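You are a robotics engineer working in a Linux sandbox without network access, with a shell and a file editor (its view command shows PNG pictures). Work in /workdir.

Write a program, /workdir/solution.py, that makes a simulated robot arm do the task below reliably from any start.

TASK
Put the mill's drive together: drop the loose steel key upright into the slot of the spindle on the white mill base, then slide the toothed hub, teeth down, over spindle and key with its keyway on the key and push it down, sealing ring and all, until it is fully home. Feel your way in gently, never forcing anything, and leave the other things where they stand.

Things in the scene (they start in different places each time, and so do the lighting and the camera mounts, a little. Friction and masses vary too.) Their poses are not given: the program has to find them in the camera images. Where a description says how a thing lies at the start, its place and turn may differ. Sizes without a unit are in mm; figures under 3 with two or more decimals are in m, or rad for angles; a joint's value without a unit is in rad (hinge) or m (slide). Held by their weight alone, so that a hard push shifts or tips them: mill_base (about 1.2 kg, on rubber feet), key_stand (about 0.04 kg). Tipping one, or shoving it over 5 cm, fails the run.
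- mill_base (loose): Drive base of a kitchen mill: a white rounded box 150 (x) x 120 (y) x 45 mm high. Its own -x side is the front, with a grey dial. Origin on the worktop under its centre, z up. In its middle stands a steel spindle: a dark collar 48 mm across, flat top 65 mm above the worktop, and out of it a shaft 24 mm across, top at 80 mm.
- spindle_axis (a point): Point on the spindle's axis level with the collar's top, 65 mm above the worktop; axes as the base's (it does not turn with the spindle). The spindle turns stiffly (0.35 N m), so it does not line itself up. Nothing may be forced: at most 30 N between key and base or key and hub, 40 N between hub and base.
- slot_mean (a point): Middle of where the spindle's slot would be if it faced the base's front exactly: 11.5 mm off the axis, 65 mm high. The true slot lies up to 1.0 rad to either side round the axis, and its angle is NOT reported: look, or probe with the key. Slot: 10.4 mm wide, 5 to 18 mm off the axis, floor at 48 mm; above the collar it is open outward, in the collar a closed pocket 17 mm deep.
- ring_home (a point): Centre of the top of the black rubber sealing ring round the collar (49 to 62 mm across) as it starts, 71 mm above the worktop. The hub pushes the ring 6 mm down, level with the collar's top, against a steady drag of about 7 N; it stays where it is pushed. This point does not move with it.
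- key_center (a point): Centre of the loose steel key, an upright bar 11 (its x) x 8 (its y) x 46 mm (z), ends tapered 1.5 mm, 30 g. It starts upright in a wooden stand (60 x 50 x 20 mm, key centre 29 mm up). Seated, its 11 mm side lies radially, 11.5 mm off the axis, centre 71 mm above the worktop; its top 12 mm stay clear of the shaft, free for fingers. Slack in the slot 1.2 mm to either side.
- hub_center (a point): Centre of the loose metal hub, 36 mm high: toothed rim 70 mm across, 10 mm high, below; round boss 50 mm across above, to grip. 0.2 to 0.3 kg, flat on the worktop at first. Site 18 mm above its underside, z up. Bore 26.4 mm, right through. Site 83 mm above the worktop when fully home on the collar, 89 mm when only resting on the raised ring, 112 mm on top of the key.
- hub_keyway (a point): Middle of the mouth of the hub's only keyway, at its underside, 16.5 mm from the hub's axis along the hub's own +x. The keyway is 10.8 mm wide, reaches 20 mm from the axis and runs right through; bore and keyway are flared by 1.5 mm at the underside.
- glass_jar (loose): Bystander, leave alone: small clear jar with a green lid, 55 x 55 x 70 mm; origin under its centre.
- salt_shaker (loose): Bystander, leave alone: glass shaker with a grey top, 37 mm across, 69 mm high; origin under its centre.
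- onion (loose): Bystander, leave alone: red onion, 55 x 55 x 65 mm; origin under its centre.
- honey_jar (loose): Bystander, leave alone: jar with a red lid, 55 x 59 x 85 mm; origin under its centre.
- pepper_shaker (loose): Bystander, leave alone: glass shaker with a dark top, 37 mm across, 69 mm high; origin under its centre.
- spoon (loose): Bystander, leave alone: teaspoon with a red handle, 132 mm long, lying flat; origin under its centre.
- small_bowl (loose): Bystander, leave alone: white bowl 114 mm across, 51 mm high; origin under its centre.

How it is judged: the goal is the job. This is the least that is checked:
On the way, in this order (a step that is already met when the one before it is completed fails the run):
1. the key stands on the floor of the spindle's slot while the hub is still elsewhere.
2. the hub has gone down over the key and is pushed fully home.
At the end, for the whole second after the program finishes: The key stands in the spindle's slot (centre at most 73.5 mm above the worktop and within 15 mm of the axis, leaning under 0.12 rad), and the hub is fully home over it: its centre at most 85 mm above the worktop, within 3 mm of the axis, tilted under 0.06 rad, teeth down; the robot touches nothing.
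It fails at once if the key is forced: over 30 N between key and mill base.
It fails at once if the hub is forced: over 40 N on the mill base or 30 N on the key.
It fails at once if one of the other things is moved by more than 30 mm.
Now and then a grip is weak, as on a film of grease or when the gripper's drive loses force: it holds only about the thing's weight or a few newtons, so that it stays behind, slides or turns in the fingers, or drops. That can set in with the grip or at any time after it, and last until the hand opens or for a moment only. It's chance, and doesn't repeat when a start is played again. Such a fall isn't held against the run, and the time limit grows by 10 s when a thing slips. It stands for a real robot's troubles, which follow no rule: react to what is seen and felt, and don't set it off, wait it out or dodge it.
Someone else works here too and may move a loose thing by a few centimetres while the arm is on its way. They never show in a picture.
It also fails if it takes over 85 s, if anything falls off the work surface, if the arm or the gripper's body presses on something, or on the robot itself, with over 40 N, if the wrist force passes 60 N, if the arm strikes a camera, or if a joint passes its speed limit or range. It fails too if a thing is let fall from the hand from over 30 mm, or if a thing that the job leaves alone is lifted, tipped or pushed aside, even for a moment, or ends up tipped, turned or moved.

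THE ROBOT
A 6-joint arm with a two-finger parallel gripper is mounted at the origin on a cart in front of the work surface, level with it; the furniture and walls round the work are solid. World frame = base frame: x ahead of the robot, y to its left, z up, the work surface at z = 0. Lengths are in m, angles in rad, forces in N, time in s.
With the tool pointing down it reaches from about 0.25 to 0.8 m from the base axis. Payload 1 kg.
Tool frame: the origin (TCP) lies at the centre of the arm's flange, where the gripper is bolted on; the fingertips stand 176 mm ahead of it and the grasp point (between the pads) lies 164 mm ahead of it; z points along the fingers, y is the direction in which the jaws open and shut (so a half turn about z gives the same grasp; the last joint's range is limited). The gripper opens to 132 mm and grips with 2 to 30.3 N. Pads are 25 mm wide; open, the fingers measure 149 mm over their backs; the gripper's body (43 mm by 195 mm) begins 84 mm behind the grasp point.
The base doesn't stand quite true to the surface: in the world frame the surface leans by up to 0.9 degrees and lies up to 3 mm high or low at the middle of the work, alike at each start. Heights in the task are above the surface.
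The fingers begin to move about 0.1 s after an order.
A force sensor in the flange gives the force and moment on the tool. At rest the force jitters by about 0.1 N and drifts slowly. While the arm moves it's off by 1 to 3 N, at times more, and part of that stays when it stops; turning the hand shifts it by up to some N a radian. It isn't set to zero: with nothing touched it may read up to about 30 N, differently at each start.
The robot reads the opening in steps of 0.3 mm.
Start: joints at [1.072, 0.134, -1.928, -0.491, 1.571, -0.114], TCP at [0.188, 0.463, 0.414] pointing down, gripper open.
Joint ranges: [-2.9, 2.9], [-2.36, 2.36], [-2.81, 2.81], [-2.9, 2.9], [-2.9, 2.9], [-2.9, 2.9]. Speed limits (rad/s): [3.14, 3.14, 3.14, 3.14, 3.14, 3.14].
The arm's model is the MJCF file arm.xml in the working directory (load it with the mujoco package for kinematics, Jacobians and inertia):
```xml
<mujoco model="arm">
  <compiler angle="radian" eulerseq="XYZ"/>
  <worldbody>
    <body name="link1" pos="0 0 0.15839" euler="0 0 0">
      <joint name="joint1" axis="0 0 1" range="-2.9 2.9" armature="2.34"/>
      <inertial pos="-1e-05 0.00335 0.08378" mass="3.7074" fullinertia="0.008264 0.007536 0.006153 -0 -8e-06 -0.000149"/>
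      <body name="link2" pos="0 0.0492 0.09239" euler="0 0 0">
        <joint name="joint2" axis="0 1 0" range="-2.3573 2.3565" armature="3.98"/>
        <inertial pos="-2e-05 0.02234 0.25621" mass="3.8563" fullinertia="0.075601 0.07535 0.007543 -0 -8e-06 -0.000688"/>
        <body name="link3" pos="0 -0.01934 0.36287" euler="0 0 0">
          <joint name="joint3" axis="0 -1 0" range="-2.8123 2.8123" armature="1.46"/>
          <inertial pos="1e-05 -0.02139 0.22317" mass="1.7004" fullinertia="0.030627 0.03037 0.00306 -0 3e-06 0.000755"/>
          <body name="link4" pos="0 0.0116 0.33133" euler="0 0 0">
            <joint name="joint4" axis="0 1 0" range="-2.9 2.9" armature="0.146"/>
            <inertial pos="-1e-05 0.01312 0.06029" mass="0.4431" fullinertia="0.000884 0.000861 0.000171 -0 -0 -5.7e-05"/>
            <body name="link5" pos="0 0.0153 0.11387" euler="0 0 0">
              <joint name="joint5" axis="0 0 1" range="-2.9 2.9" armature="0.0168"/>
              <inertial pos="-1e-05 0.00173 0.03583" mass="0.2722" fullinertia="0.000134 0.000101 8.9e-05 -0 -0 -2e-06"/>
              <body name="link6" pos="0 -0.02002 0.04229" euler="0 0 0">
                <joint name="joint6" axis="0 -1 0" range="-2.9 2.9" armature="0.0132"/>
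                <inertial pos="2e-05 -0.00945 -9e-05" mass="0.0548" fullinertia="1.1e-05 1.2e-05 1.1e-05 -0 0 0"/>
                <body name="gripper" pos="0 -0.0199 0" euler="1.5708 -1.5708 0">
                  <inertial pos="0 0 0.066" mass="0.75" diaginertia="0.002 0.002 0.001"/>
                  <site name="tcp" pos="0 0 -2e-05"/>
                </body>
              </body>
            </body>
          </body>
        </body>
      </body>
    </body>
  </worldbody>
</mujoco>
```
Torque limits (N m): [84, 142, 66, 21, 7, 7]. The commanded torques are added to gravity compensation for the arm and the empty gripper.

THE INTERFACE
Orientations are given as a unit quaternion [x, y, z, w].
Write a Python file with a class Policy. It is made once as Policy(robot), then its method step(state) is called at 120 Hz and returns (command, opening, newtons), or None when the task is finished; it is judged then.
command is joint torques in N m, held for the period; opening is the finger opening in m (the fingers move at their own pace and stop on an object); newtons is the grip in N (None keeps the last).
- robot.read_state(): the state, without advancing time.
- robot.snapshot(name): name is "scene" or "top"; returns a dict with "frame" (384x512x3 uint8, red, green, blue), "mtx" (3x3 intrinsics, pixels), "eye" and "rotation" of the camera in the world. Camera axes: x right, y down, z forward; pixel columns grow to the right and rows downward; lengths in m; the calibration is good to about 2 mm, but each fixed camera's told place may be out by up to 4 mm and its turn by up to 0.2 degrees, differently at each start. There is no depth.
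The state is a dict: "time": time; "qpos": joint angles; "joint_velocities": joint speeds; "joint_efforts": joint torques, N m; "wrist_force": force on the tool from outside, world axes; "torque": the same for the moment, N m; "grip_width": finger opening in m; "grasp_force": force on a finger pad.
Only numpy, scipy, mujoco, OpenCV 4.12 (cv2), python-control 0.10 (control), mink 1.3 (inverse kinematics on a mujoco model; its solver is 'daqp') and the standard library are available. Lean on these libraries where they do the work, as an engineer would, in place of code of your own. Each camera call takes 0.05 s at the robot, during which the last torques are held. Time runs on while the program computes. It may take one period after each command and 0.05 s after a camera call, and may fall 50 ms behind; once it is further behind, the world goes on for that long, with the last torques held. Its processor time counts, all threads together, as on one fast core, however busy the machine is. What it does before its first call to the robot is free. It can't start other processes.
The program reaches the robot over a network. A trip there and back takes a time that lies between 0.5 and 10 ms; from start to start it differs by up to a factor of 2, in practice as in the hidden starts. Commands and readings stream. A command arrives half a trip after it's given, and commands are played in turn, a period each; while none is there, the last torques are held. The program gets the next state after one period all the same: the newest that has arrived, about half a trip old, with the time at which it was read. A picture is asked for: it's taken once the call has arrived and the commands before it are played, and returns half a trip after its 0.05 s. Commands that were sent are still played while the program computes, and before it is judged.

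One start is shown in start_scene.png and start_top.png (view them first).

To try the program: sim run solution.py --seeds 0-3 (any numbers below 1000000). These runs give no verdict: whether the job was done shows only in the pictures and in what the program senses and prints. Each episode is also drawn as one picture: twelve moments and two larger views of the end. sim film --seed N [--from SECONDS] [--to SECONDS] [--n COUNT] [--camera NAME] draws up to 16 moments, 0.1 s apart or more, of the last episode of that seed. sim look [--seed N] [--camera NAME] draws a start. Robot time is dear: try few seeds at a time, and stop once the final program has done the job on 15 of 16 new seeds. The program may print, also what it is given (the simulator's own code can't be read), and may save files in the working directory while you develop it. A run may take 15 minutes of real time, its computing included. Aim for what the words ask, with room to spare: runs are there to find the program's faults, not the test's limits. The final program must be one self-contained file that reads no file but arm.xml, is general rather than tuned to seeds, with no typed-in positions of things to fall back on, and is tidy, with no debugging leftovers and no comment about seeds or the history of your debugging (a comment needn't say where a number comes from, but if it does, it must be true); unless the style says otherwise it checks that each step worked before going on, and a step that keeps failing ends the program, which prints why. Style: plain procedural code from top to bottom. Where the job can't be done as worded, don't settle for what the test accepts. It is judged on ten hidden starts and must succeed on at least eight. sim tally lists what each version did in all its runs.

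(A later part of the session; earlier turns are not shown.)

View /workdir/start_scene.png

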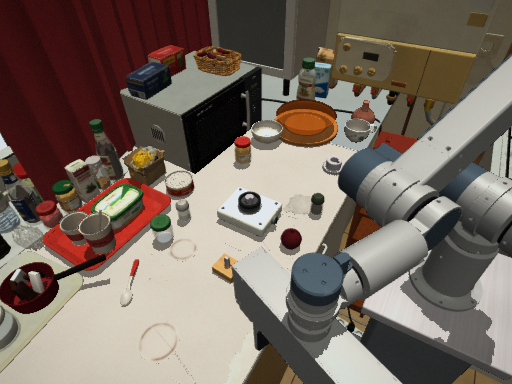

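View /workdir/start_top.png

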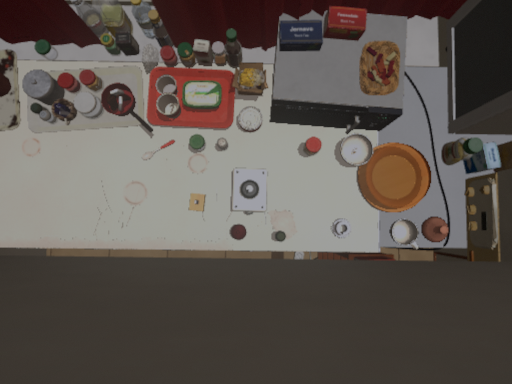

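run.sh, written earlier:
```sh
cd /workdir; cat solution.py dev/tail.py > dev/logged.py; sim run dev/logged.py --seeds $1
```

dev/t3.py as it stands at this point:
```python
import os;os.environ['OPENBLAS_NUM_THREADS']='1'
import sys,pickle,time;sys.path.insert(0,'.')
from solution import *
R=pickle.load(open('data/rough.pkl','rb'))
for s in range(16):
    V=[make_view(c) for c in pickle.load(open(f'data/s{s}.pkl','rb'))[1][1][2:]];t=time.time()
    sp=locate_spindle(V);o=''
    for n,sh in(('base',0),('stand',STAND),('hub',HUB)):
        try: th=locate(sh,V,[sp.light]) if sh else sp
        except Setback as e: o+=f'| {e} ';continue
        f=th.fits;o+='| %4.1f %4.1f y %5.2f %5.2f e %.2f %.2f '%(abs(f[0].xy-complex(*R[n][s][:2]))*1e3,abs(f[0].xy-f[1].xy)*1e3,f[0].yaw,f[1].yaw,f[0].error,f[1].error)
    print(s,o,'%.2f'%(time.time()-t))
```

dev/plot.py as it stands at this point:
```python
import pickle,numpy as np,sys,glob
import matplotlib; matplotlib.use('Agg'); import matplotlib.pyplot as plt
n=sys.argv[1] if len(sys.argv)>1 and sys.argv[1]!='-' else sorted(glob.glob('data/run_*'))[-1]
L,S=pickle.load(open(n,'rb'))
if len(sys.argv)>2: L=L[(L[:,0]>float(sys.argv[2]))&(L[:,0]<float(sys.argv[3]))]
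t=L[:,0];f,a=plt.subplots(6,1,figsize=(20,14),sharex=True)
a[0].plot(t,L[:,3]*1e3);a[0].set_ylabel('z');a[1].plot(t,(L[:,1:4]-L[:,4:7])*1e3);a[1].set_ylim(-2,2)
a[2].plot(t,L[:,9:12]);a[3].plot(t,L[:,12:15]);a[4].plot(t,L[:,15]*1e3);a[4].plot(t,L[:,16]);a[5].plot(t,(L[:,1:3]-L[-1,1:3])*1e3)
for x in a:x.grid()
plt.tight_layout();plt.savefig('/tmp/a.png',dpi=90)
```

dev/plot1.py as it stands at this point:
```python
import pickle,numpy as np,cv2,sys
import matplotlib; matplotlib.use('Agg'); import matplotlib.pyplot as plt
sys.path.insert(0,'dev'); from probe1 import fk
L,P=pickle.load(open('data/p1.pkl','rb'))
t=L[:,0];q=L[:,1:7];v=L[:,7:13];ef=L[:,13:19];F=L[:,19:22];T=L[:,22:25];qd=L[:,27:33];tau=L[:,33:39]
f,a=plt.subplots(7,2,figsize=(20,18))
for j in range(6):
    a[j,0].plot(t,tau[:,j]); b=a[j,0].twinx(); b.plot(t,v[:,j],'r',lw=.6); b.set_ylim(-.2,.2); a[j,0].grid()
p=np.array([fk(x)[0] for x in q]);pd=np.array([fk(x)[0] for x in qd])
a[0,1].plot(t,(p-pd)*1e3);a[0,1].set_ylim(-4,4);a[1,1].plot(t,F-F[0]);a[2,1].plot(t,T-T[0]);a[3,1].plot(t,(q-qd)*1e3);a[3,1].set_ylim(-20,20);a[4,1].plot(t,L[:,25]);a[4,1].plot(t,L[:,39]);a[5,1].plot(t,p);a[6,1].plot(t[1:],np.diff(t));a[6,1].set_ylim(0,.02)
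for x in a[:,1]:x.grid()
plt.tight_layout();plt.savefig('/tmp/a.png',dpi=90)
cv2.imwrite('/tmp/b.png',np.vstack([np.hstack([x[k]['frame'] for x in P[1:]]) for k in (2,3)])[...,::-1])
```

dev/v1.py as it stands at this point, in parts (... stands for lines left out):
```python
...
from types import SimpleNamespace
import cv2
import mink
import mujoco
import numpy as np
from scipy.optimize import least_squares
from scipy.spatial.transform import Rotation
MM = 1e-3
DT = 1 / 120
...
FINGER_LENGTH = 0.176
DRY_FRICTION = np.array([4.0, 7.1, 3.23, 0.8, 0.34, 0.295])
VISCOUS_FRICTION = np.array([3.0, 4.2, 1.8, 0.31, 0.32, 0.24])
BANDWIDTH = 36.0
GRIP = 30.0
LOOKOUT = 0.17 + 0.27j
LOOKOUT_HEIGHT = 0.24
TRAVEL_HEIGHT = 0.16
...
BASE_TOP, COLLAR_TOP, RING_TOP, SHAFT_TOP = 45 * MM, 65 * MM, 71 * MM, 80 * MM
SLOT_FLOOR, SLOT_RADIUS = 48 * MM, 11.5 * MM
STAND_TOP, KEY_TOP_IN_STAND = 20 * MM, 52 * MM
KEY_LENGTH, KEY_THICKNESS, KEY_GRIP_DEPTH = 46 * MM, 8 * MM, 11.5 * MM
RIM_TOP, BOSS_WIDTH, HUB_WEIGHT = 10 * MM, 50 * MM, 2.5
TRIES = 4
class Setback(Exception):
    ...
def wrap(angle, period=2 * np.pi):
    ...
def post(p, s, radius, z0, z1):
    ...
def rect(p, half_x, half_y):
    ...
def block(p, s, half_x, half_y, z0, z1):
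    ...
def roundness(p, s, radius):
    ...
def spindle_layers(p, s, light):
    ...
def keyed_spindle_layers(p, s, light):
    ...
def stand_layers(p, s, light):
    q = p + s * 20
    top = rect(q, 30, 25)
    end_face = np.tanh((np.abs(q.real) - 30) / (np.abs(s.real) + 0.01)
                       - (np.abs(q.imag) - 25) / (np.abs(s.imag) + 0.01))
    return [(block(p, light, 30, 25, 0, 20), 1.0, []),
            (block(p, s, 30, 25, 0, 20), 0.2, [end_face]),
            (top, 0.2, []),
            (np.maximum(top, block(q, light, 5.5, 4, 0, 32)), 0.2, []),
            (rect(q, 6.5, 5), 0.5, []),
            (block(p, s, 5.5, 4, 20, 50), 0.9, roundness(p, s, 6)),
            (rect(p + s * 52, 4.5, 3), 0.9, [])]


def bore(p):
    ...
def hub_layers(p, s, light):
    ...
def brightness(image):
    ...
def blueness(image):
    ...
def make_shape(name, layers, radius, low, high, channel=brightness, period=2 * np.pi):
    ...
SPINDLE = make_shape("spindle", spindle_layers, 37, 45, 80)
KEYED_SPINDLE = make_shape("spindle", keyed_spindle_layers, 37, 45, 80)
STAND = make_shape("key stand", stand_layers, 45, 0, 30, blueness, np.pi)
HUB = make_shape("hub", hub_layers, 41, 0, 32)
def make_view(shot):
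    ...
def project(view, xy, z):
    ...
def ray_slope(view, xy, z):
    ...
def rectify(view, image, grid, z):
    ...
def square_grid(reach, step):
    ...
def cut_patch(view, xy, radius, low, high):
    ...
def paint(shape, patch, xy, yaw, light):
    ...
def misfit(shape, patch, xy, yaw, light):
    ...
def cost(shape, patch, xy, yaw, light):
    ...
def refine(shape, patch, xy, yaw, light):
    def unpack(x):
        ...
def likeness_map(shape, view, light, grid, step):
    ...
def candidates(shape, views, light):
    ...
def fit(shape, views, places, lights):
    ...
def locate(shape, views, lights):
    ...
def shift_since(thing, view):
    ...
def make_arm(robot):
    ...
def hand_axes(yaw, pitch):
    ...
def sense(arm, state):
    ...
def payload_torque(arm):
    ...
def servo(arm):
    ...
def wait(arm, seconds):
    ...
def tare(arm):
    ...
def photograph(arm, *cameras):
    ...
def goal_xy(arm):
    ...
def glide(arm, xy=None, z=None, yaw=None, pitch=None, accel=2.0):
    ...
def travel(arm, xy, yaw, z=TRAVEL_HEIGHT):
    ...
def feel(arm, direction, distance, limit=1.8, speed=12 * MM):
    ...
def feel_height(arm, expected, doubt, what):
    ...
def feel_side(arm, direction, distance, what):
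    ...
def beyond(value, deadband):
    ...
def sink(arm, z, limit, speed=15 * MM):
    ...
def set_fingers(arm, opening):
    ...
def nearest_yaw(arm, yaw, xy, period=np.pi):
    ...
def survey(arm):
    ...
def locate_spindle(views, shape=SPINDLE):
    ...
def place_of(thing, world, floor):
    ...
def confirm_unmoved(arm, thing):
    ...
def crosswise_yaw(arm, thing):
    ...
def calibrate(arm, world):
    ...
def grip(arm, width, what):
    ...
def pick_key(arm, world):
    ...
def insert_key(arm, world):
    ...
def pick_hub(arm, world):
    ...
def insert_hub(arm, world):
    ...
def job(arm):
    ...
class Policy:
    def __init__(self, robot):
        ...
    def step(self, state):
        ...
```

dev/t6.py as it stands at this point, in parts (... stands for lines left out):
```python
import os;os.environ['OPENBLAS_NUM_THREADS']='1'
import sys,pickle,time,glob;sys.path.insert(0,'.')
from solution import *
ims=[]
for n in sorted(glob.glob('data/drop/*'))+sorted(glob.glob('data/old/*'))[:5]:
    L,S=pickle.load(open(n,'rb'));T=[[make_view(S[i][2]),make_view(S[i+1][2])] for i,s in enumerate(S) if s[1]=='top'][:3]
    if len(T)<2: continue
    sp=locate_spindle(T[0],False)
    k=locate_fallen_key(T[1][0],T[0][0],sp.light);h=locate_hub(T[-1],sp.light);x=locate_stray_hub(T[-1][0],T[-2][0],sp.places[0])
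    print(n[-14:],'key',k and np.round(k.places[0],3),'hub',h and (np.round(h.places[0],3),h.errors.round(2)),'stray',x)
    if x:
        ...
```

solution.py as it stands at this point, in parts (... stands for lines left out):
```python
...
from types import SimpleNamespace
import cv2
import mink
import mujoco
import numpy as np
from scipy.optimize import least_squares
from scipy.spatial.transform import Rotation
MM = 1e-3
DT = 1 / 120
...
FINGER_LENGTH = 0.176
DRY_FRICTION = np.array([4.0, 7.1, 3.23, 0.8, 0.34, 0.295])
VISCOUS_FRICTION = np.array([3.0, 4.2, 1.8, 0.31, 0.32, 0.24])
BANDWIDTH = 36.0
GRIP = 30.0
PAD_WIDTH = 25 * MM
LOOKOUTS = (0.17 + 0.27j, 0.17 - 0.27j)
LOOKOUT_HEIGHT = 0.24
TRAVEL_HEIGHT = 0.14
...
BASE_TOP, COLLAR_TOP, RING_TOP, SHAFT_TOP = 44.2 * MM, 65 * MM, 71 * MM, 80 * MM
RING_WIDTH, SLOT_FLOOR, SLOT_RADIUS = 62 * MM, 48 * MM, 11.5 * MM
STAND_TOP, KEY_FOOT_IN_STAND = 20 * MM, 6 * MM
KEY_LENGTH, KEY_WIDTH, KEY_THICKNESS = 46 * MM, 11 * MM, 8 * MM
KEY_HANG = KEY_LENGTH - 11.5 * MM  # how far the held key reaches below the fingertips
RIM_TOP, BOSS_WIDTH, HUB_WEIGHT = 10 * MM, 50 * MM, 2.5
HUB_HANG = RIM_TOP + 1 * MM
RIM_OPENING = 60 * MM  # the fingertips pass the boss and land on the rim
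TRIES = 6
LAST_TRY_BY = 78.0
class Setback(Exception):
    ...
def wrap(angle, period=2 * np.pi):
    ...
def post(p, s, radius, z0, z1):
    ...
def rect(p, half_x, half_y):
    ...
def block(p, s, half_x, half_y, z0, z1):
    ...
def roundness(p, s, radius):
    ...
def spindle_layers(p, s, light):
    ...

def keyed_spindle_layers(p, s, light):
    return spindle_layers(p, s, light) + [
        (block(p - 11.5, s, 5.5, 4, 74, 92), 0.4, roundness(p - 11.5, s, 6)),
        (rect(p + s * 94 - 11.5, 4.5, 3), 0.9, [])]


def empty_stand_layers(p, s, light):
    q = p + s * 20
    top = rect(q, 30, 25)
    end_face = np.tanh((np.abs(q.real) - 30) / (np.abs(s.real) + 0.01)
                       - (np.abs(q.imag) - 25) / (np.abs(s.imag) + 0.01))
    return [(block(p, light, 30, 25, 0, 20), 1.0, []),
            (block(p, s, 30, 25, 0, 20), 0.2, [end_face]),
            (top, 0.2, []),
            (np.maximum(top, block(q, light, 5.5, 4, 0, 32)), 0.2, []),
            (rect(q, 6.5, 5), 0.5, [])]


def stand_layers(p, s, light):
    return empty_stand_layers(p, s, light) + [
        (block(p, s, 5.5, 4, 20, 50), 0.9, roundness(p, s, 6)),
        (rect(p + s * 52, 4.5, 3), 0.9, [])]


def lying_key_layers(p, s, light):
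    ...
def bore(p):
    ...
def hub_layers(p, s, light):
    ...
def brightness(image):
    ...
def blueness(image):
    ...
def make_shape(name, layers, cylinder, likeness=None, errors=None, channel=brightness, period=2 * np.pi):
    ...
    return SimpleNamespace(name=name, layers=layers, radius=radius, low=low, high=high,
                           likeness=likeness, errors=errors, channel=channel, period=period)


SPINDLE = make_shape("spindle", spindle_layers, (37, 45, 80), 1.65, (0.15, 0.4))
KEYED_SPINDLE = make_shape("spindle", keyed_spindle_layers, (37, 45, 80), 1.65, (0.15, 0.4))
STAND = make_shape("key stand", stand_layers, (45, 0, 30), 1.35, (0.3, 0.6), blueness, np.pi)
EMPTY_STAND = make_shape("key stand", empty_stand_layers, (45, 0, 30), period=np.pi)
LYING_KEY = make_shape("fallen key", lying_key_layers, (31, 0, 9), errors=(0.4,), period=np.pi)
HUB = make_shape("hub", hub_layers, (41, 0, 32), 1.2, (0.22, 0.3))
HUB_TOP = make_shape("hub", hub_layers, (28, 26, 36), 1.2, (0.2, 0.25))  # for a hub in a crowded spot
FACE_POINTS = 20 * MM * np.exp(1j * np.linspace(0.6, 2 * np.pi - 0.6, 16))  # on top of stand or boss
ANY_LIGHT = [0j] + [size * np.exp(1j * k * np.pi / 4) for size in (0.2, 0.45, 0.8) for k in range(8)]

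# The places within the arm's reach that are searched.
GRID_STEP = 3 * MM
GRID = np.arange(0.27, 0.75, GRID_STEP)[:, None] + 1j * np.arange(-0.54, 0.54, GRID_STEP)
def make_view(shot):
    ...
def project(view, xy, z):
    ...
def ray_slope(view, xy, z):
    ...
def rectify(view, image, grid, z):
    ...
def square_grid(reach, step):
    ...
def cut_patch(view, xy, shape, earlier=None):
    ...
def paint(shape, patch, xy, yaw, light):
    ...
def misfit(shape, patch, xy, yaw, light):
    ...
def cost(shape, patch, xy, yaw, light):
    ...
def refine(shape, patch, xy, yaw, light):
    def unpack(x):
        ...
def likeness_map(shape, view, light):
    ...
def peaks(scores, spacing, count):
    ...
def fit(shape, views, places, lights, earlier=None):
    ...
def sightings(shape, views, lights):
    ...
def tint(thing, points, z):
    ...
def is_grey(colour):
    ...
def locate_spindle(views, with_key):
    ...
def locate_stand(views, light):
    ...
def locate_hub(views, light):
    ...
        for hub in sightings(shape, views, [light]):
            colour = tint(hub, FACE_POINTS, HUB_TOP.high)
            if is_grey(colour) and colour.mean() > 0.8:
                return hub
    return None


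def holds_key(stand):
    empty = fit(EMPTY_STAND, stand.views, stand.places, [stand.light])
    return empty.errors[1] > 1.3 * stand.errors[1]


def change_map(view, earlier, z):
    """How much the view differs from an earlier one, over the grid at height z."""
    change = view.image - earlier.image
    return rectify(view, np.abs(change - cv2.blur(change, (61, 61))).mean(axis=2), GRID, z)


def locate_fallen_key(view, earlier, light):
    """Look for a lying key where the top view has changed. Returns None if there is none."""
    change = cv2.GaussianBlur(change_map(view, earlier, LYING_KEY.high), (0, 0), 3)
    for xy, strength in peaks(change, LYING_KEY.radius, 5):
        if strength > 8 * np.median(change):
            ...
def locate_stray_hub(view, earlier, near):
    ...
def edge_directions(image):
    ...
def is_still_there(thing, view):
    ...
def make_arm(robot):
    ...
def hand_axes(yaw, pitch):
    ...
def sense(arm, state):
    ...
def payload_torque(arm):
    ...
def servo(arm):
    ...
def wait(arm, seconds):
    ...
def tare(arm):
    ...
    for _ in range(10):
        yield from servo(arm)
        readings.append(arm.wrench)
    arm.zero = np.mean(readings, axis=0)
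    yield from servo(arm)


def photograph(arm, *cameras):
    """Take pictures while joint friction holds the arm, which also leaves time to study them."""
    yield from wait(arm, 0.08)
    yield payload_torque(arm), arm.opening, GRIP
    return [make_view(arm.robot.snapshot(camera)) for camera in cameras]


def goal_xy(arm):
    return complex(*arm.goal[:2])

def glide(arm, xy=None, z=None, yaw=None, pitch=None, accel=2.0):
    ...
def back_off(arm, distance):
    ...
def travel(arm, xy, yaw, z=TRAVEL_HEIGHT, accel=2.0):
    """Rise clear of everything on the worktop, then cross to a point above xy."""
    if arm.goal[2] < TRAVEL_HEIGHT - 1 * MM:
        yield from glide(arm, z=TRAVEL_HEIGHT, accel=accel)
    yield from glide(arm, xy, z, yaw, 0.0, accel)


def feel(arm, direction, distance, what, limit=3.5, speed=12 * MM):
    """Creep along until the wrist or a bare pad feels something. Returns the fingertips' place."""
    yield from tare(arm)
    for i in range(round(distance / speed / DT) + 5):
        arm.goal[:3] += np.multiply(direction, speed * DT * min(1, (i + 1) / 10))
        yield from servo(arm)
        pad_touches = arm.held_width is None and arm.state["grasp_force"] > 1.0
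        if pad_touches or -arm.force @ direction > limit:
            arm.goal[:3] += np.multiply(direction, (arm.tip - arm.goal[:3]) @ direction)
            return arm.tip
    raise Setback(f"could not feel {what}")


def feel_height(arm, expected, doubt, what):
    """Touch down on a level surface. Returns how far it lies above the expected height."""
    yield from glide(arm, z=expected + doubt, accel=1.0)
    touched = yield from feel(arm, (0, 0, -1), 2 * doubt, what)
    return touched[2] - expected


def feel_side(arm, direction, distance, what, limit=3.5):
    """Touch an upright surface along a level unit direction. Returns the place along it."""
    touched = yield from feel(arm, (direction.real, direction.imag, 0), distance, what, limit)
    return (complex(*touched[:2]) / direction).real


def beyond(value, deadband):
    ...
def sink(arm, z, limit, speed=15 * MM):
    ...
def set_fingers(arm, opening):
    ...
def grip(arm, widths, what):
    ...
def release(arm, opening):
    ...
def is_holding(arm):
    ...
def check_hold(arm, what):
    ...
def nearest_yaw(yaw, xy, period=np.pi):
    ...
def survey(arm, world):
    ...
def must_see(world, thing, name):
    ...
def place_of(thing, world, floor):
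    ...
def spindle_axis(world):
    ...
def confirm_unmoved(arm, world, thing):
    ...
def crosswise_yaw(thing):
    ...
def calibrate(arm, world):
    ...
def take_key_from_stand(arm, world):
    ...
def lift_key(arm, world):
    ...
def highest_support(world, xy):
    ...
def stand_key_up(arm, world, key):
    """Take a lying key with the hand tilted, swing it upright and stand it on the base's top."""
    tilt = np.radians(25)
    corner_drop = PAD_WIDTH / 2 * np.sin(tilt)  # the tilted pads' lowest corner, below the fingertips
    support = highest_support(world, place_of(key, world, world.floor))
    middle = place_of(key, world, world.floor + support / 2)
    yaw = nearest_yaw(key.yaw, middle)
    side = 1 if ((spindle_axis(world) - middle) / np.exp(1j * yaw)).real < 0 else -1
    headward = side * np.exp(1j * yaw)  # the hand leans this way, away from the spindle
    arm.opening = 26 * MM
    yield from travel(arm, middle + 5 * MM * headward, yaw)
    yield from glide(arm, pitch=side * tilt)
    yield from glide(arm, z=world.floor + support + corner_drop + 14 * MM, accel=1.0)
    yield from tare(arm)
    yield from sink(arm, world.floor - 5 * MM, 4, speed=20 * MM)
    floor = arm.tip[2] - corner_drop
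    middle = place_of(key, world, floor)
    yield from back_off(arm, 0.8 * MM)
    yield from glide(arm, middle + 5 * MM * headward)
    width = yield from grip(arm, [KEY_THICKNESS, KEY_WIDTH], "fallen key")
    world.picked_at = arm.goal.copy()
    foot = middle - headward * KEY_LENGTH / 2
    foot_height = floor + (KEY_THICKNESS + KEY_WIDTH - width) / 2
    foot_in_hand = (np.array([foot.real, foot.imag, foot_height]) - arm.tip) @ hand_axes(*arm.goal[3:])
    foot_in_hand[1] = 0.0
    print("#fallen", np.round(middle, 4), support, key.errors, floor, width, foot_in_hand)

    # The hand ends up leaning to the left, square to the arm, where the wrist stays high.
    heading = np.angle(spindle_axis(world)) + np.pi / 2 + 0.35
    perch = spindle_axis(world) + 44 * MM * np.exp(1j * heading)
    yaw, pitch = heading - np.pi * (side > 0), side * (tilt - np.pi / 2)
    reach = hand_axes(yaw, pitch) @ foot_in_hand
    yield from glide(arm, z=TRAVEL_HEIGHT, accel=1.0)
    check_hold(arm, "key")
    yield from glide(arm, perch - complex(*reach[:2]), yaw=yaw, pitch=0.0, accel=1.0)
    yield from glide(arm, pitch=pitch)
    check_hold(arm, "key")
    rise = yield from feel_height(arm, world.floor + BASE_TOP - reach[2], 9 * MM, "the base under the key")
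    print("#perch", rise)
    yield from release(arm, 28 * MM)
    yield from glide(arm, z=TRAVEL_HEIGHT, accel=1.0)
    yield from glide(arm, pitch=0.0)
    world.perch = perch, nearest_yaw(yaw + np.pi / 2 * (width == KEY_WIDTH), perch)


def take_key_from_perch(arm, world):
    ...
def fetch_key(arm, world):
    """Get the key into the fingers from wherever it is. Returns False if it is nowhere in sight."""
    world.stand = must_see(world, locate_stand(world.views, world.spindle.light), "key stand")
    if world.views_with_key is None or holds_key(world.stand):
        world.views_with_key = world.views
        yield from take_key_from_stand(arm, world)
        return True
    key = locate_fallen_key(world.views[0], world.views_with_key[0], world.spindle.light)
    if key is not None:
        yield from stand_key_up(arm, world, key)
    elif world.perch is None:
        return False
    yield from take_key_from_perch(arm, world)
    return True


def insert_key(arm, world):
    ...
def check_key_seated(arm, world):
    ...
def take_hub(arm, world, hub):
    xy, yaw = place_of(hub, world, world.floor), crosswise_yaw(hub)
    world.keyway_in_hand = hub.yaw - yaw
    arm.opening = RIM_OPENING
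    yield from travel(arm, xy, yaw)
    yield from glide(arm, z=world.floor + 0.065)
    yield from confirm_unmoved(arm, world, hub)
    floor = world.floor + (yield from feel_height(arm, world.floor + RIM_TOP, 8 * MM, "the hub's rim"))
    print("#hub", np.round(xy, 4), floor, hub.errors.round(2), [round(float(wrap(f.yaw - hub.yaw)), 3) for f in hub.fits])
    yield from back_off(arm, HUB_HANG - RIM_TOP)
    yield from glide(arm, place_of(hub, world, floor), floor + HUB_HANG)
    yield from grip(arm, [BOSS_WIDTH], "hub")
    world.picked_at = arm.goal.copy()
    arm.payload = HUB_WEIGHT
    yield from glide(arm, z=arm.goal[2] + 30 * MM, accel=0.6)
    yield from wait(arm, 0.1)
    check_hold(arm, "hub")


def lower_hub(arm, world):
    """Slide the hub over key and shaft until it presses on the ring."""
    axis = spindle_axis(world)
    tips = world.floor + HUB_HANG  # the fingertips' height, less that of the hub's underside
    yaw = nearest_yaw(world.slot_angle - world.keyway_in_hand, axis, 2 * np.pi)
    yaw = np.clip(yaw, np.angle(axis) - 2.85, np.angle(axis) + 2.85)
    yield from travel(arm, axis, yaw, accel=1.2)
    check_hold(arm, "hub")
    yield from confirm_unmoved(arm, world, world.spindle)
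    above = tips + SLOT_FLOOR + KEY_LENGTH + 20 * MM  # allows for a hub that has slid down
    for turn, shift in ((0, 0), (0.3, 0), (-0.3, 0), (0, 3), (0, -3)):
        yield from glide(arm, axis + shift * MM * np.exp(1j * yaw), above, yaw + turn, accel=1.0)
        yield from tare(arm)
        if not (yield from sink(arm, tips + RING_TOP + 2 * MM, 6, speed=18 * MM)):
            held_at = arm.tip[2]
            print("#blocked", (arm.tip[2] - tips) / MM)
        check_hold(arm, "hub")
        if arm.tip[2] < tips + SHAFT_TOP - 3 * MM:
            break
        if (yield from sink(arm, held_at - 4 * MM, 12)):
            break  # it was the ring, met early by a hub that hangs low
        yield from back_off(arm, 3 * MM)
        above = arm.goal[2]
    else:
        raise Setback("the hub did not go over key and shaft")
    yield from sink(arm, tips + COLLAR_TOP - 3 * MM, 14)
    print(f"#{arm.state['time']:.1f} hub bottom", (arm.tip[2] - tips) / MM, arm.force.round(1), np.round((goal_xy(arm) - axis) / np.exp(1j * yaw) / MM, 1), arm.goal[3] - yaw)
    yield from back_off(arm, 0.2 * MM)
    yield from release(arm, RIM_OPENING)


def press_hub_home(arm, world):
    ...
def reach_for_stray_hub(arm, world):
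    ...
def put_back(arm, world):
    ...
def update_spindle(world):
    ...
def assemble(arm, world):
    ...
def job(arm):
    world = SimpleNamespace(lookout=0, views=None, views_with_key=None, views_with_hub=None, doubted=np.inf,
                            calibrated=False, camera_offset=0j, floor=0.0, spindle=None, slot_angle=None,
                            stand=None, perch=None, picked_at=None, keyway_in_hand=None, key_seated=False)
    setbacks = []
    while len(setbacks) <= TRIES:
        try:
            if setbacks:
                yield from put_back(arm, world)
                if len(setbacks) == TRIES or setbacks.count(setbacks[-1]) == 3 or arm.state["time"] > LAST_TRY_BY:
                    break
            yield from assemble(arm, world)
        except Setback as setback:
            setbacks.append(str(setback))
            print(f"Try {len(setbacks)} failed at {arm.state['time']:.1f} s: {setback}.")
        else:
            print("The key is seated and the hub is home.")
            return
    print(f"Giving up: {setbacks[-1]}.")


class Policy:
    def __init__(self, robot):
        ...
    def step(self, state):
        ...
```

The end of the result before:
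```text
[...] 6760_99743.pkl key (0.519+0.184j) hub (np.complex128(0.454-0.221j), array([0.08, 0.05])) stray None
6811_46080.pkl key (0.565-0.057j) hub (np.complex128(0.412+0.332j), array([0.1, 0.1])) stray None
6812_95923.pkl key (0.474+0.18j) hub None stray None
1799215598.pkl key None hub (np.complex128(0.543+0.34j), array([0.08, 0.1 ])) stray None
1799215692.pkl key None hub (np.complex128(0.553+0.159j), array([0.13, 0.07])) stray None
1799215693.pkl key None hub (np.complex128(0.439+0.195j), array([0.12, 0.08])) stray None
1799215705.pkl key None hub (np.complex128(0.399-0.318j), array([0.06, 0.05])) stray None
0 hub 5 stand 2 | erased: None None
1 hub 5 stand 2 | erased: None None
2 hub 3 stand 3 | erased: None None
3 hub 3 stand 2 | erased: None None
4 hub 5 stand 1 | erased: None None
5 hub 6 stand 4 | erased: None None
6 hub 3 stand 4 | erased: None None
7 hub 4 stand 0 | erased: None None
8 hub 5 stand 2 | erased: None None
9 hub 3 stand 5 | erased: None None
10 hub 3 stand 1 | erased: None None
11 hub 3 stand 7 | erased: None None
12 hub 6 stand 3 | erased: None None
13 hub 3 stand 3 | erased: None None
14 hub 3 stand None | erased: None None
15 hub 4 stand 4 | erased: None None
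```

```bash
cd /workdir; python - <<'E'
import pickle,sys;sys.path.insert(0,'.')
from solution import *
V=[make_view(c) for c in pickle.load(open('data/s0.pkl','rb'))[1][1][2:]]
g=np.arange(.95,.25,-.001)[:,None]+1j*np.arange(.55,-.6,-.001)
im=rectify(V[0],V[0].image,g,0.).clip(0,255).astype(np.uint8).copy()
for x in np.arange(.3,.95,.1): cv2.line(im,(0,int((.95-x)*1e3)),(1150,int((.95-x)*1e3)),(0,0,255));cv2.putText(im,'%.1f'%x,(0,int((.95-x)*1e3)),0,.5,(255,255,0))
for y in np.arange(-.5,.55,.1): cv2.line(im,(int((.55-y)*1e3),0),(int((.55-y)*1e3),700),(0,0,255));cv2.putText(im,'%.1f'%y,(int((.55-y)*1e3),690),0,.5,(255,255,0))
R=pickle.load(open('data/rough.pkl','rb'))
for k,c in(('base',(255,0,0)),('hub',(0,255,0)),('stand',(255,160,0))):
    for p in R[k]: cv2.circle(im,(int((.55-p[1])*1e3),int((.95-p[0])*1e3)),4,c,-1)
cv2.imwrite('/tmp/a.png',im[...,::-1])
E
```

View /tmp/a.png

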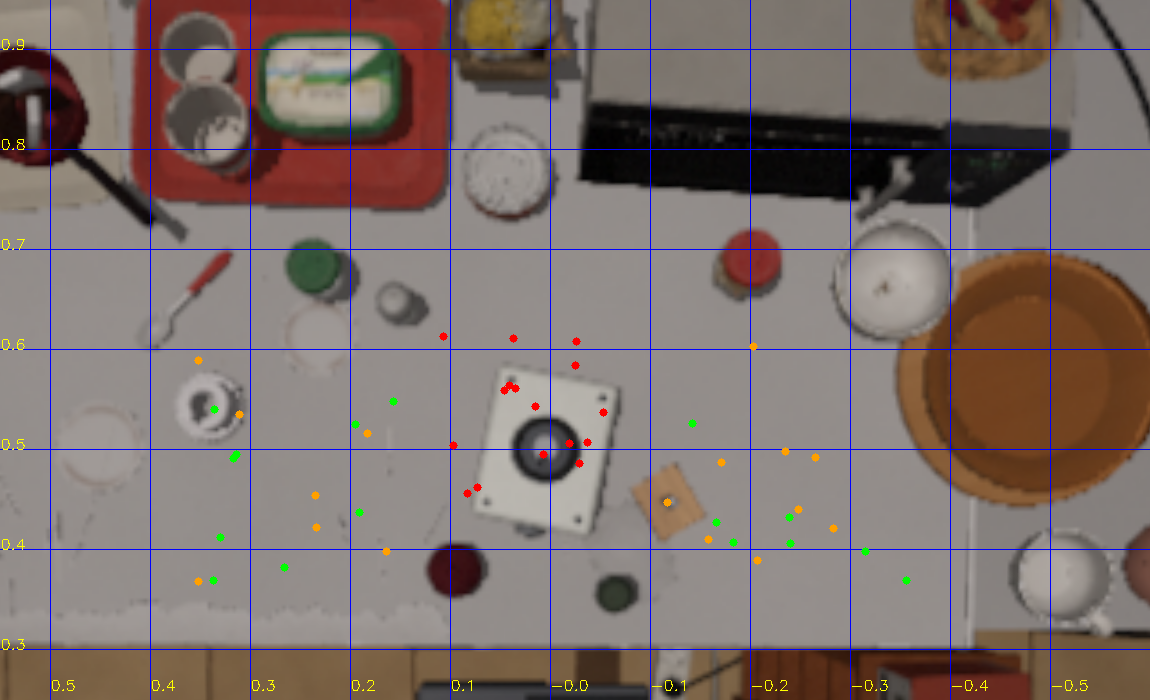

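```bash
cd /workdir; python - <<'E'
s=open('solution.py').read()
def sub(a,b):
    global s
    assert s.count(a)==1,(s.count(a),a); s=s.replace(a,b)
sub('def feel(arm, direction, distance, what, limit=3.5, speed=12 * MM):','def feel(arm, direction, distance, what, limit, speed=12 * MM):')
sub('def feel_height(arm, expected, doubt, what):','def feel_height(arm, expected, doubt, what, limit=6.0):')
sub('2 * doubt, what)','2 * doubt, what, limit)')
sub('def feel_side(arm, direction, distance, what, limit=3.5):','def feel_side(arm, direction, distance, what, limit=5.0):')
sub('9 * MM, "the base under the key")','9 * MM, "the base under the key", 3.5)')
sub('''    xy, yaw = place_of(hub, world, world.floor), crosswise_yaw(hub)
''','''    xy = place_of(hub, world, world.floor)
    level_yaw = np.angle(spindle_axis(world)) - wrap(world.slot_angle - hub.yaw)
    yaw = np.clip(crosswise_yaw(hub), level_yaw - 2.3, level_yaw + 2.3)  # leaves the last joint room to turn
'''.replace('level_yaw','easy_yaw'))
sub('''    yaw = np.clip(yaw, np.angle(axis) - 2.85, np.angle(axis) + 2.85)
''','')
sub('''            print("The key is seated and the hub is home.")
            return
    print(f"Giving up: {setbacks[-1]}.")
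''','''            done = True
    print("The key is seated and the hub is home." if done else f"Giving up: {setbacks[-1]}.")
    yield from rest(arm)
''')
sub('''    setbacks = []
    while len(setbacks) <= TRIES:''','''    setbacks, done = [], False
    while not done and len(setbacks) <= TRIES:''')
sub('''def photograph(arm, *cameras):
    """Take pictures while joint friction holds the arm, which also leaves time to study them."""
    yield from wait(arm, 0.08)
    yield payload_torque(arm), arm.opening, GRIP
''','''def rest(arm):
    """Settle and leave the arm to its joint friction, so that it stays put while no commands come."""
    yield from wait(arm, 0.08)
    yield payload_torque(arm), arm.opening, GRIP


def photograph(arm, *cameras):
    yield from rest(arm)
''')
open('solution.py','w').write(s)
E
cat >> dev/tail.py <<'E'


_ik, _lh, _cu, _ms, _once = insert_key, lower_hub, confirm_unmoved, must_see, set()
_F = {}
def _fault(name):
    if name in _F and name not in _once: _once.add(name); return _F[name]
def insert_key(arm, world):
    world.slot_angle += _fault('slot') or 0
    return (yield from _ik(arm, world))
def lower_hub(arm, world):
    world.keyway_in_hand += _fault('keyway') or 0
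    return (yield from _lh(arm, world))
def confirm_unmoved(arm, world, thing):
    if arm.held_width and _fault('alarm_hub' if arm.held_width > .03 else 'alarm_key'): raise Setback('INJECTED alarm')
    return (yield from _cu(arm, world, thing))
def must_see(world, thing, name):
    return _ms(world, None if _fault('blind') else thing, name)
_Faulty = Policy
class Policy(_Faulty):
    def __init__(s, robot):
        super().__init__(robot); _F.clear(); _once.clear(); snap = s.tap.snapshot
        def first(n):
            d = snap(n)
            if len(s.tap.shots) == 1:
                _F.update(_json.load(open('dev/fault2.json')).get(str(_EYES.get(('%.5f' % d['eye'][0])[2:])), {}))
                if _F: print('INJECTED', _F)
            return d
        s.tap.snapshot = first
E
echo '{"12":[["key",0.9,0.035,"open"],["hub",1.2,0.3,2]]}' > dev/fault.json
echo '{"10":{"slot":0.4,"keyway":0.5},"11":{"blind":1,"alarm_key":1},"13":{"slot":-0.35,"alarm_hub":1}}' > dev/fault2.json
bash dev/run.sh 10-13
```

```text
seed 10: ran (48.33 s, 0.4 s of it while the program computed)
  peaks (forces smoothed over 0.04 s; joint_speed as a share of its limit): {'wrist_N': 15.82, 'joint_speed': 0.69}
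  printed:
    INJECTED {'slot': 0.4, 'keyway': 0.5}
    #6.5 ring 63.61
    #9.5 ring 63.61
    #floor 0.0031196644907287435 offset (-0.2-1.8j) centre (0.5461+0.0145j)
    #blocked 79.92325674323193
    #blocked 79.2094956857056
    #blocked 80.00147946814421
    #23.7 play 3.63 turn -0.555 true 3.385 [0.109, 0.201]
    #26.3 key bottom 48.09451496639054 [-0.6  0.1  5. ]
    #29.4 key top -0.37
    #hub (0.4117+0.3294j) -0.00205795332358232 [0.1 0.1] [0.009, -0.009]
    #blocked 93.39049804539498
    #45.0 hub bottom 65.12394262082435 [-0.6 -0.1 14.7] (0.8-1.4j) 0.30648793933434204
    #46.2 hub height -0.24
    The key is seated and the hub is home.
    log data/run_1799217564_82782.pkl
seed 11: ran (56.78 s, 0.58 s of it while the program computed)
  peaks (forces smoothed over 0.04 s; joint_speed as a share of its limit): {'wrist_N': 15.27, 'joint_speed': 0.72}
  printed:
    INJECTED {'blind': 1, 'alarm_key': 1}
    Try 1 failed at 1.2 s: the spindle is not to be seen.
    #9.3 ring 63.70
    #12.2 ring 63.70
    #floor 0.001805102482466861 offset (6+1.3j) centre (0.5123+0.0983j)
    Try 2 failed at 18.8 s: INJECTED alarm.
    #34.7 play 3.34 turn 0.074 true 2.937 [-0.103, -0.046]
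    #37.2 key bottom 47.95004707804333 [-0.6 -0.   5.2]
    #40.5 key top -0.68
    #hub (0.435-0.1632j) 0.0042430363786712475 [0.04 0.09] [-0.013, 0.013]
    #53.4 hub bottom 64.83193694173548 [-0.5 -0.4 13.4] (0.2-1j) 0.0
    #54.6 hub height -0.17
    The key is seated and the hub is home.
    log data/run_1799217564_6965.pkl
seed 12: ran (36.08 s, 1.18 s of it while the program computed)
  peaks (forces smoothed over 0.04 s; joint_speed as a share of its limit): {'wrist_N': 1.73, 'joint_speed': 0.69}
  printed:
    INJECTED [['key', 0.9, 0.035, 'open'], ['hub', 1.2, 0.3, 2]]
    #6.7 ring 63.01
    #9.7 ring 63.02
    #floor 0.003287988104130543 offset (0.2-2.8j) centre (0.5075-0.0218j)
    Try 1 failed at 15.6 s: the key slipped out of the fingers.
    #21.5 key top -4.11
    Try 2 failed at 21.6 s: the key is not in the slot.
    #27.8 key top -4.13
    Try 3 failed at 27.9 s: the key is not in the slot.
    #34.4 key top -4.03
    Try 4 failed at 34.5 s: the key is not in the slot.
    Giving up: the key is not in the slot.
    log data/run_1799217564_17095.pkl
seed 13: ran (77.66 s, 1.08 s of it while the program computed)
  peaks (forces smoothed over 0.04 s; joint_speed as a share of its limit): {'wrist_N': 15.18, 'joint_speed': 0.7}; upsets: ['mill_base was moved 32 mm at 2.4 s']
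  printed:
    INJECTED {'slot': -0.35, 'alarm_hub': 1}
    Try 1 failed at 3.3 s: the spindle has been moved.
    #11.3 ring 62.23
    #14.7 ring 62.27
    #floor 0.0035041267258735936 offset (-1.5-0.3j) centre (0.4695-0.0569j)
    #blocked 78.97560006934857
    #blocked 78.71183419915168
    #27.5 play 3.51 turn 0.325 true 2.260 [-0.05, 0.1]
    #29.9 key bottom 47.88533584761915 [-0.4  0.   5.2]
    #33.1 key top -0.73
    #hub (0.4898+0.3182j) -0.0013459475635899023 [0.12 0.08] [0.032, -0.024]
    Try 2 failed at 42.7 s: INJECTED alarm.
    #hub (0.4908+0.3192j) -0.0013462182673789538 [0.1  0.08] [0.001, -0.001]
    Try 3 failed at 54.2 s: the hub slipped out of the fingers.
    #hub (0.4918+0.3205j) -0.001353829273145887 [0.11 0.09] [-0.013, 0.012]
    Try 4 failed at 60.7 s: the hand met something on its way.
    #hub (0.4978+0.3267j) -0.001352674052002836 [0.11 0.09] [-0.009, 0.008]
    #74.3 hub bottom 65.25481942849912 [-0.6  0.7 14.6] (0.2-1.1j) 5.619630345510274e-07
    #75.5 hub height -0.19
    The key is seated and the hub is home.
    log data/run_1799217564_66251.pkl
seed 10 drawn, picture: /workdir/pics/film_49_10.png
seed 11 drawn, picture: /workdir/pics/film_49_11.png
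seed 12 drawn, picture: /workdir/pics/film_49_12.png
seed 13 drawn, picture: /workdir/pics/film_49_13.png
4 run
```

```bash
cd /workdir; python dev/plot.py data/run_1799217564_66251.pkl 51 63; python - <<'E'
import pickle,sys;sys.path.insert(0,'.')
from solution import *
rows=[]
for n,idx,c in(('data/run_1799217564_17095.pkl',(0,1),.6-.2j),('data/run_1799217564_66251.pkl',(4,5),.49+.32j)):
    L,S=pickle.load(open(n,'rb'));T=[[make_view(S[i][2]),make_view(S[i+1][2])] for i,s in enumerate(S) if s[1]=='top'];r=[]
    for i in idx:
        for v in T[i]:
            u,w=project(v,c,.02).astype(int);r.append(cv2.resize(v.image[w-35:w+35,u-35:u+35],(420,420),interpolation=cv2.INTER_CUBIC).clip(0,255).astype(np.uint8))
    rows.append(np.hstack(r))
    if idx[0]==0:
        sp=locate_spindle(T[0],False);view,earlier=T[1][0],T[0][0];st=locate_stand(T[1],sp.light);print(holds_key(st),st.errors)
        change = cv2.GaussianBlur(change_map(view, earlier, LYING_KEY.high), (0, 0), 3)
        for xy, strength in peaks(change, LYING_KEY.radius, 4):
            key = fit(LYING_KEY, [view], [xy], [sp.light], earlier);key = fit(LYING_KEY, [view], key.places, [sp.light], earlier)
            print(strength/np.median(change),key.places,key.yaw,key.errors,tint(key, np.linspace(-18, 18, 13) * MM, LYING_KEY.high))
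cv2.imwrite('/tmp/b.png',np.vstack(rows)[...,::-1])
E
```

View /tmp/a.png

View /tmp/b.png

```text
False [0.03452562 0.12396617]
21.676193 [np.complex128(0.6150747893303536-0.17883245774085438j)] 3.0268410150422413 [1.0566846] [0.6445605  0.56430846 0.4591421 ]
8.240912 [np.complex128(0.6302166227269707-0.17132557946876895j)] 3.0550228180840904 [0.60671047] [1.0059179 1.0061487 1.0045189]
6.7996955 [np.complex128(0.6064750902952933-0.3202591864931046j)] 1.5777424887707157 [7.29735911] [0.7361001  0.73258466 0.7347632 ]
6.307945 [np.complex128(0.6017748610560003-0.2180808395319478j)] 2.773518806063642 [1.13829231] [1.0185839 0.8597608 0.6426873]
```

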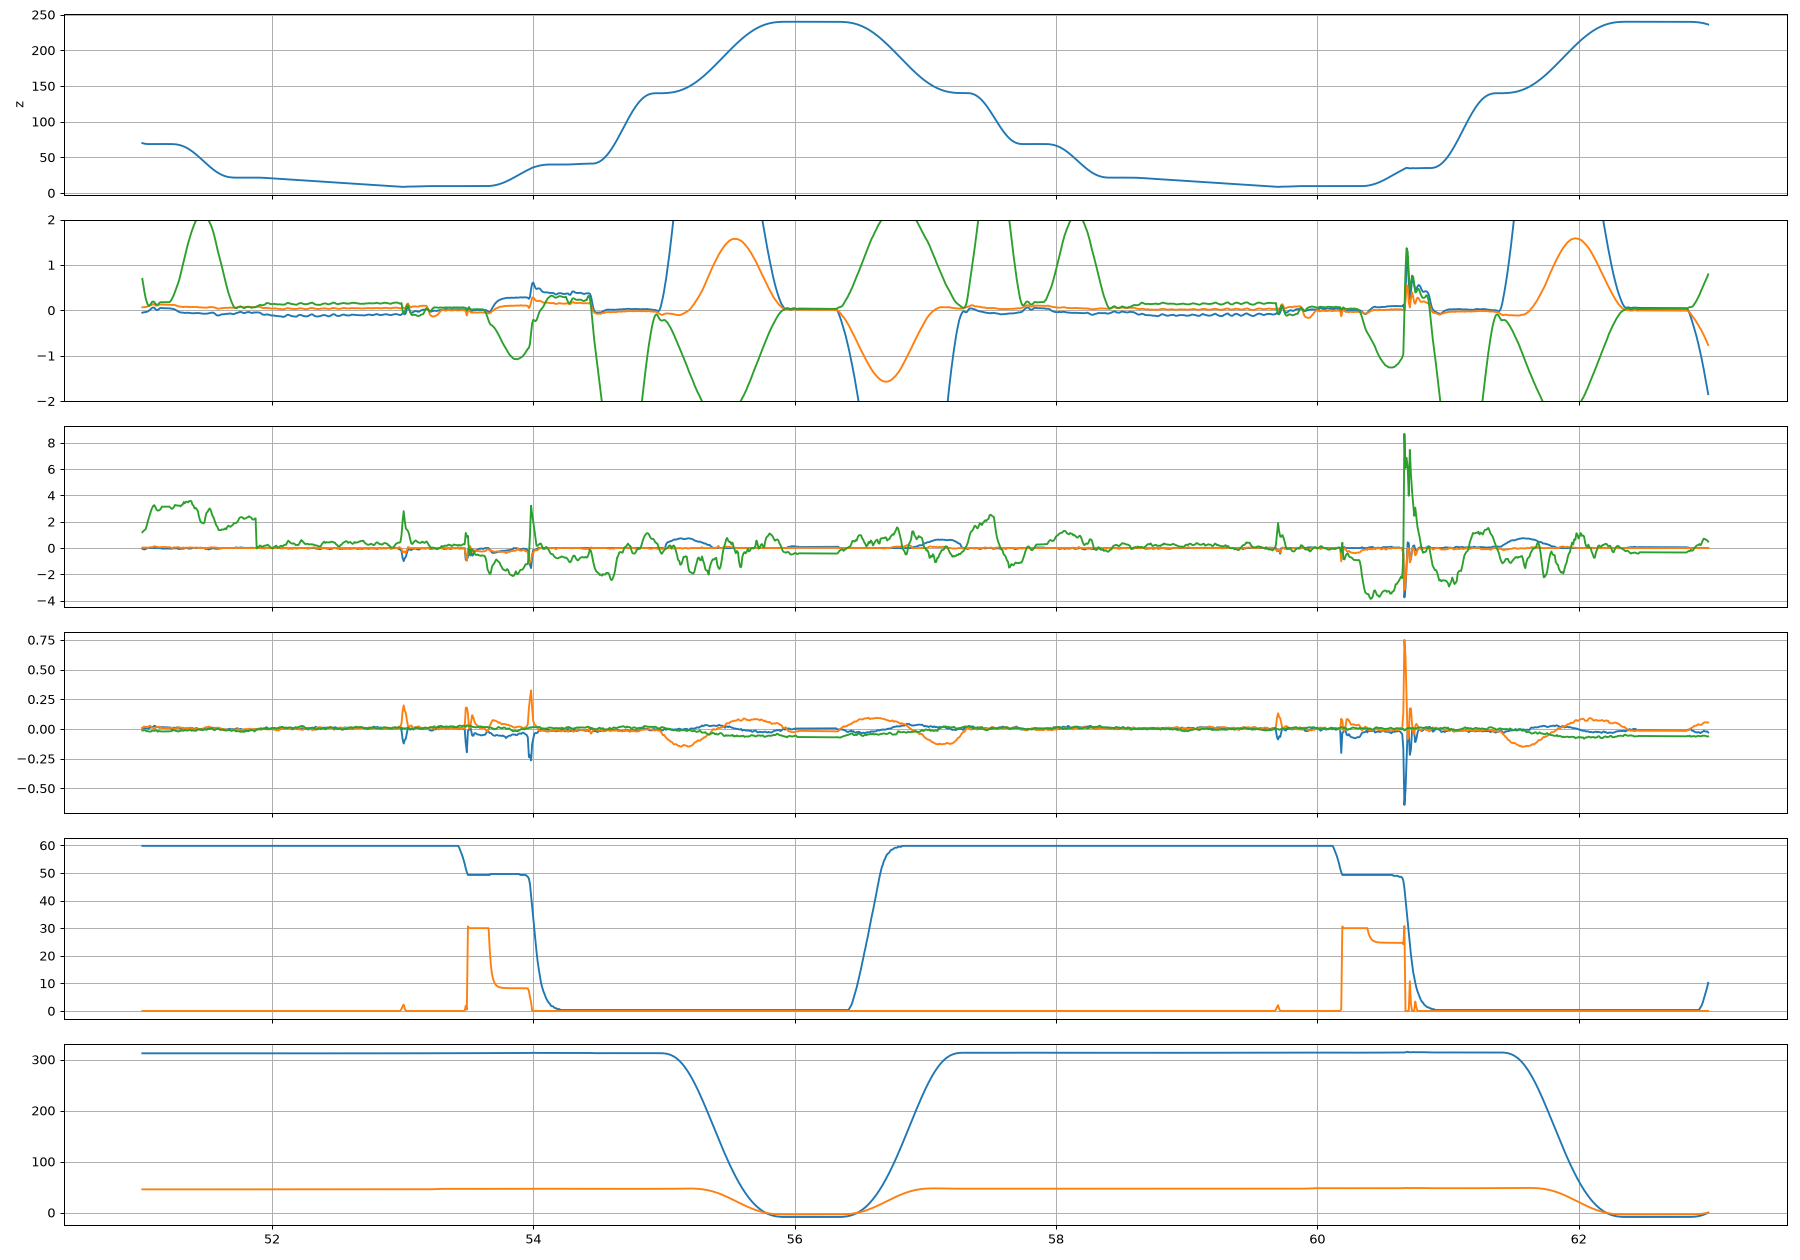

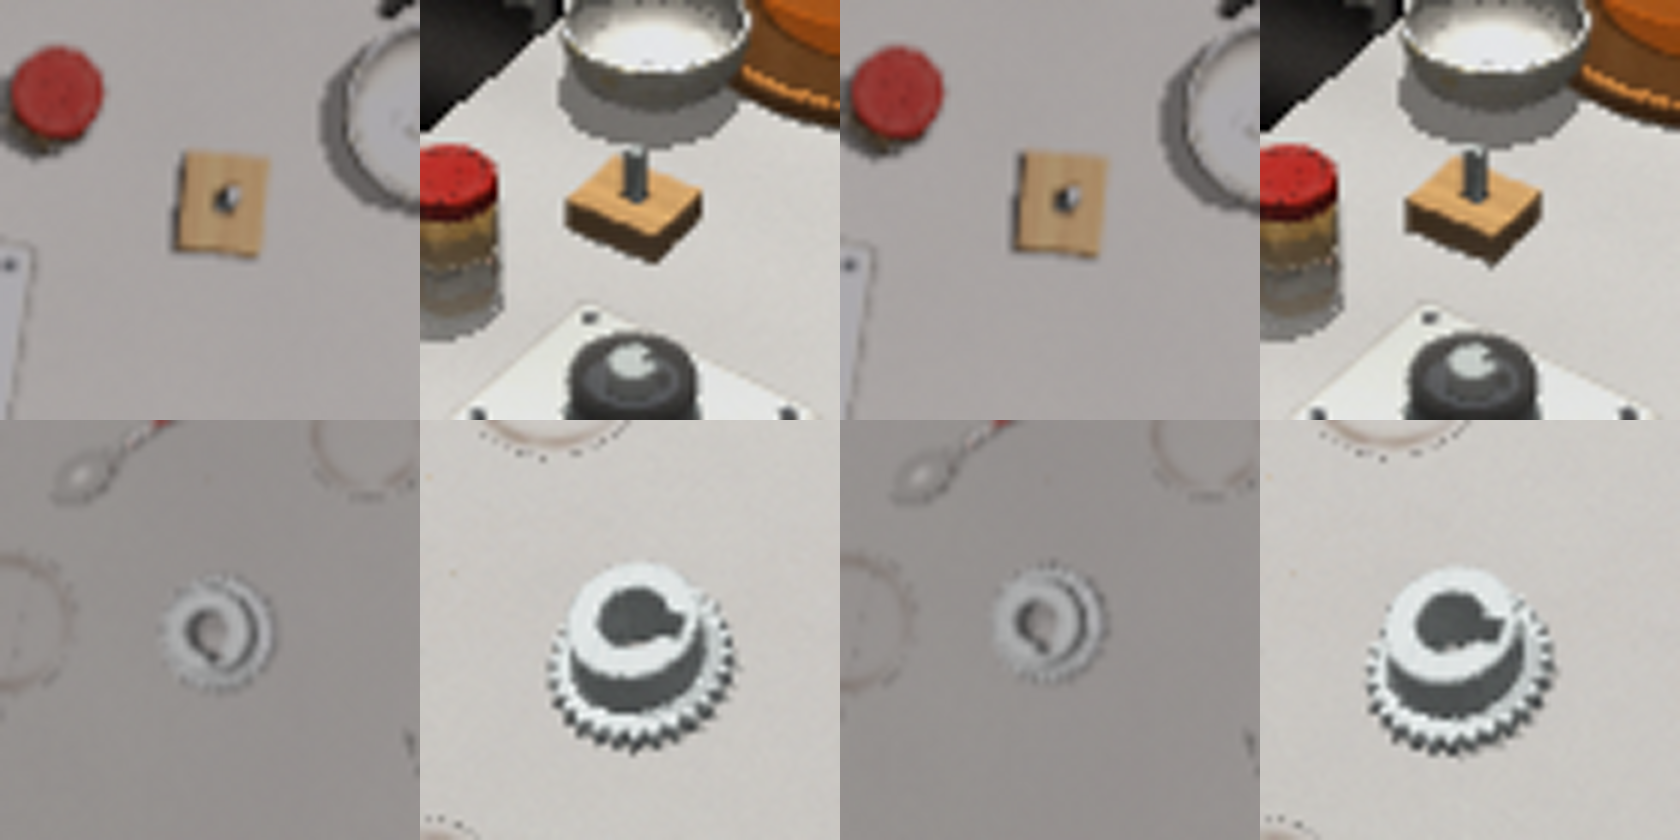

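```bash
cd /workdir; python - <<'E'
s=open('solution.py').read()
def sub(a,b):
    global s
    assert s.count(a)==1,(s.count(a),a); s=s.replace(a,b)
def between(a,b,new):
    global s
    i=s.index(a);j=s.index(b,i);s=s[:i]+new+s[j:]
between('def holds_key','def change_map','''def holds_key(stand):
    """Whether the scene camera sees steel, not wood, just above the stand's hole."""
    view, xy = stand.views[1], stand.places[1]
    blue = blueness(view.image)
    above_hole = rectify(view, blue, np.full((1, 6), xy), np.linspace(24, 30, 6) * MM).mean()
    wood = np.median(rectify(view, blue, xy + FACE_POINTS[None], STAND_TOP))
    print("#holds", round(above_hole - wood, 2), end=" ")
    return above_hole > wood + 0.17


''')
sub('def empty_stand_layers','def stand_layers_')
between('''            (rect(q, 6.5, 5), 0.5, [])]''','''        (block(p, s, 5.5, 4, 20, 50)''','''            (rect(q, 6.5, 5), 0.5, []),
    ''')
sub('''        (rect(p + s * 52, 4.5, 3), 0.9, [])]''','''            (rect(p + s * 52, 4.5, 3), 0.9, [])]''')
sub('stand_layers_','stand_layers')
sub('''EMPTY_STAND = make_shape("key stand", empty_stand_layers, (45, 0, 30), period=np.pi)
''','')
between('''    if world.views_with_key is None or holds_key''','''    if key is not None:
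        yield from stand_key_up''','''    key, in_stand = None, True
    if world.views_with_key is not None:
        key = locate_fallen_key(world.views[0], world.views_with_key[0], world.spindle.light)
        lies_on_stand = key is not None and abs(key.places[0] - world.stand.places[0]) < 30 * MM
        in_stand = holds_key(world.stand) and not lies_on_stand
    if in_stand:
        world.views_with_key = world.views
        yield from take_key_from_stand(arm, world)
        return True
''')
open('solution.py','w').write(s)
E
cat > dev/t8.py <<'E'
import os;os.environ['OPENBLAS_NUM_THREADS']='1'
import sys,pickle,time,glob;sys.path.insert(0,'.')
from solution import *
for n in sorted(glob.glob('data/drop/*')+glob.glob('data/old/*')+glob.glob('data/run*')):
    L,S=pickle.load(open(n,'rb'));T=[[make_view(S[i][2]),make_view(S[i+1][2])] for i,s in enumerate(S) if s[1]=='top'][:4]
    sp=locate_spindle(T[0],False);print(n[-14:],end=' ')
    for V in T:
        st=locate_stand(V,sp.light); holds_key(st) if st else print('NONE',end=' ')
    print()
for s in range(16):
    V=[make_view(c) for c in pickle.load(open(f'data/s{s}.pkl','rb'))[1][1][2:]];sp=locate_spindle(V,False);st=locate_stand(V,sp.light);st and holds_key(st)
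E
python dev/t8.py | sed 's/#holds//g'
```

```text
1799216502.pkl  0.32  -0.01  -0.01  -0.01 
16760_1959.pkl  0.34  0.36  0.36 
6760_53447.pkl  0.28  -0.11  -0.13 
16760_7257.pkl  0.26  0.3  0.3 
6760_99743.pkl  0.34  0.35  0.35 
6811_46080.pkl  0.34  0.0  0.0 
6812_95923.pkl  0.43  -0.02  -0.01 
1799215598.pkl  0.34  -0.01 
1799215692.pkl  0.36  -0.01 
1799215693.pkl  0.32  -0.01 
1799215704.pkl  0.28 
1799215705.pkl  0.33  -0.02 
1799216249.pkl  0.32  0.3  -0.02 
1799216348.pkl  0.31  0.31  -0.01 
1799216349.pkl  0.37  0.37  -0.07 
1799216502.pkl  0.32  -0.01  -0.01  -0.01 
7249_35965.pkl  0.26  -0.03  -0.03  -0.03 
7249_74993.pkl  0.34  -0.02  -0.02 
7249_76983.pkl  0.28  -0.12  -0.11 
7249_79374.pkl  0.34  0.0  -0.0  -0.0 
7564_17095.pkl  0.33  0.33  0.31  0.33 
7564_66251.pkl  0.39  0.38  -0.02  -0.01 
17564_6965.pkl  0.43  0.43  0.43  -0.03 
7564_82782.pkl  0.34  0.0 
 0.34  0.35  0.41  0.29  0.31  0.29  0.32  0.24  0.3  0.36  0.34  0.43  0.33  0.38  0.34
```

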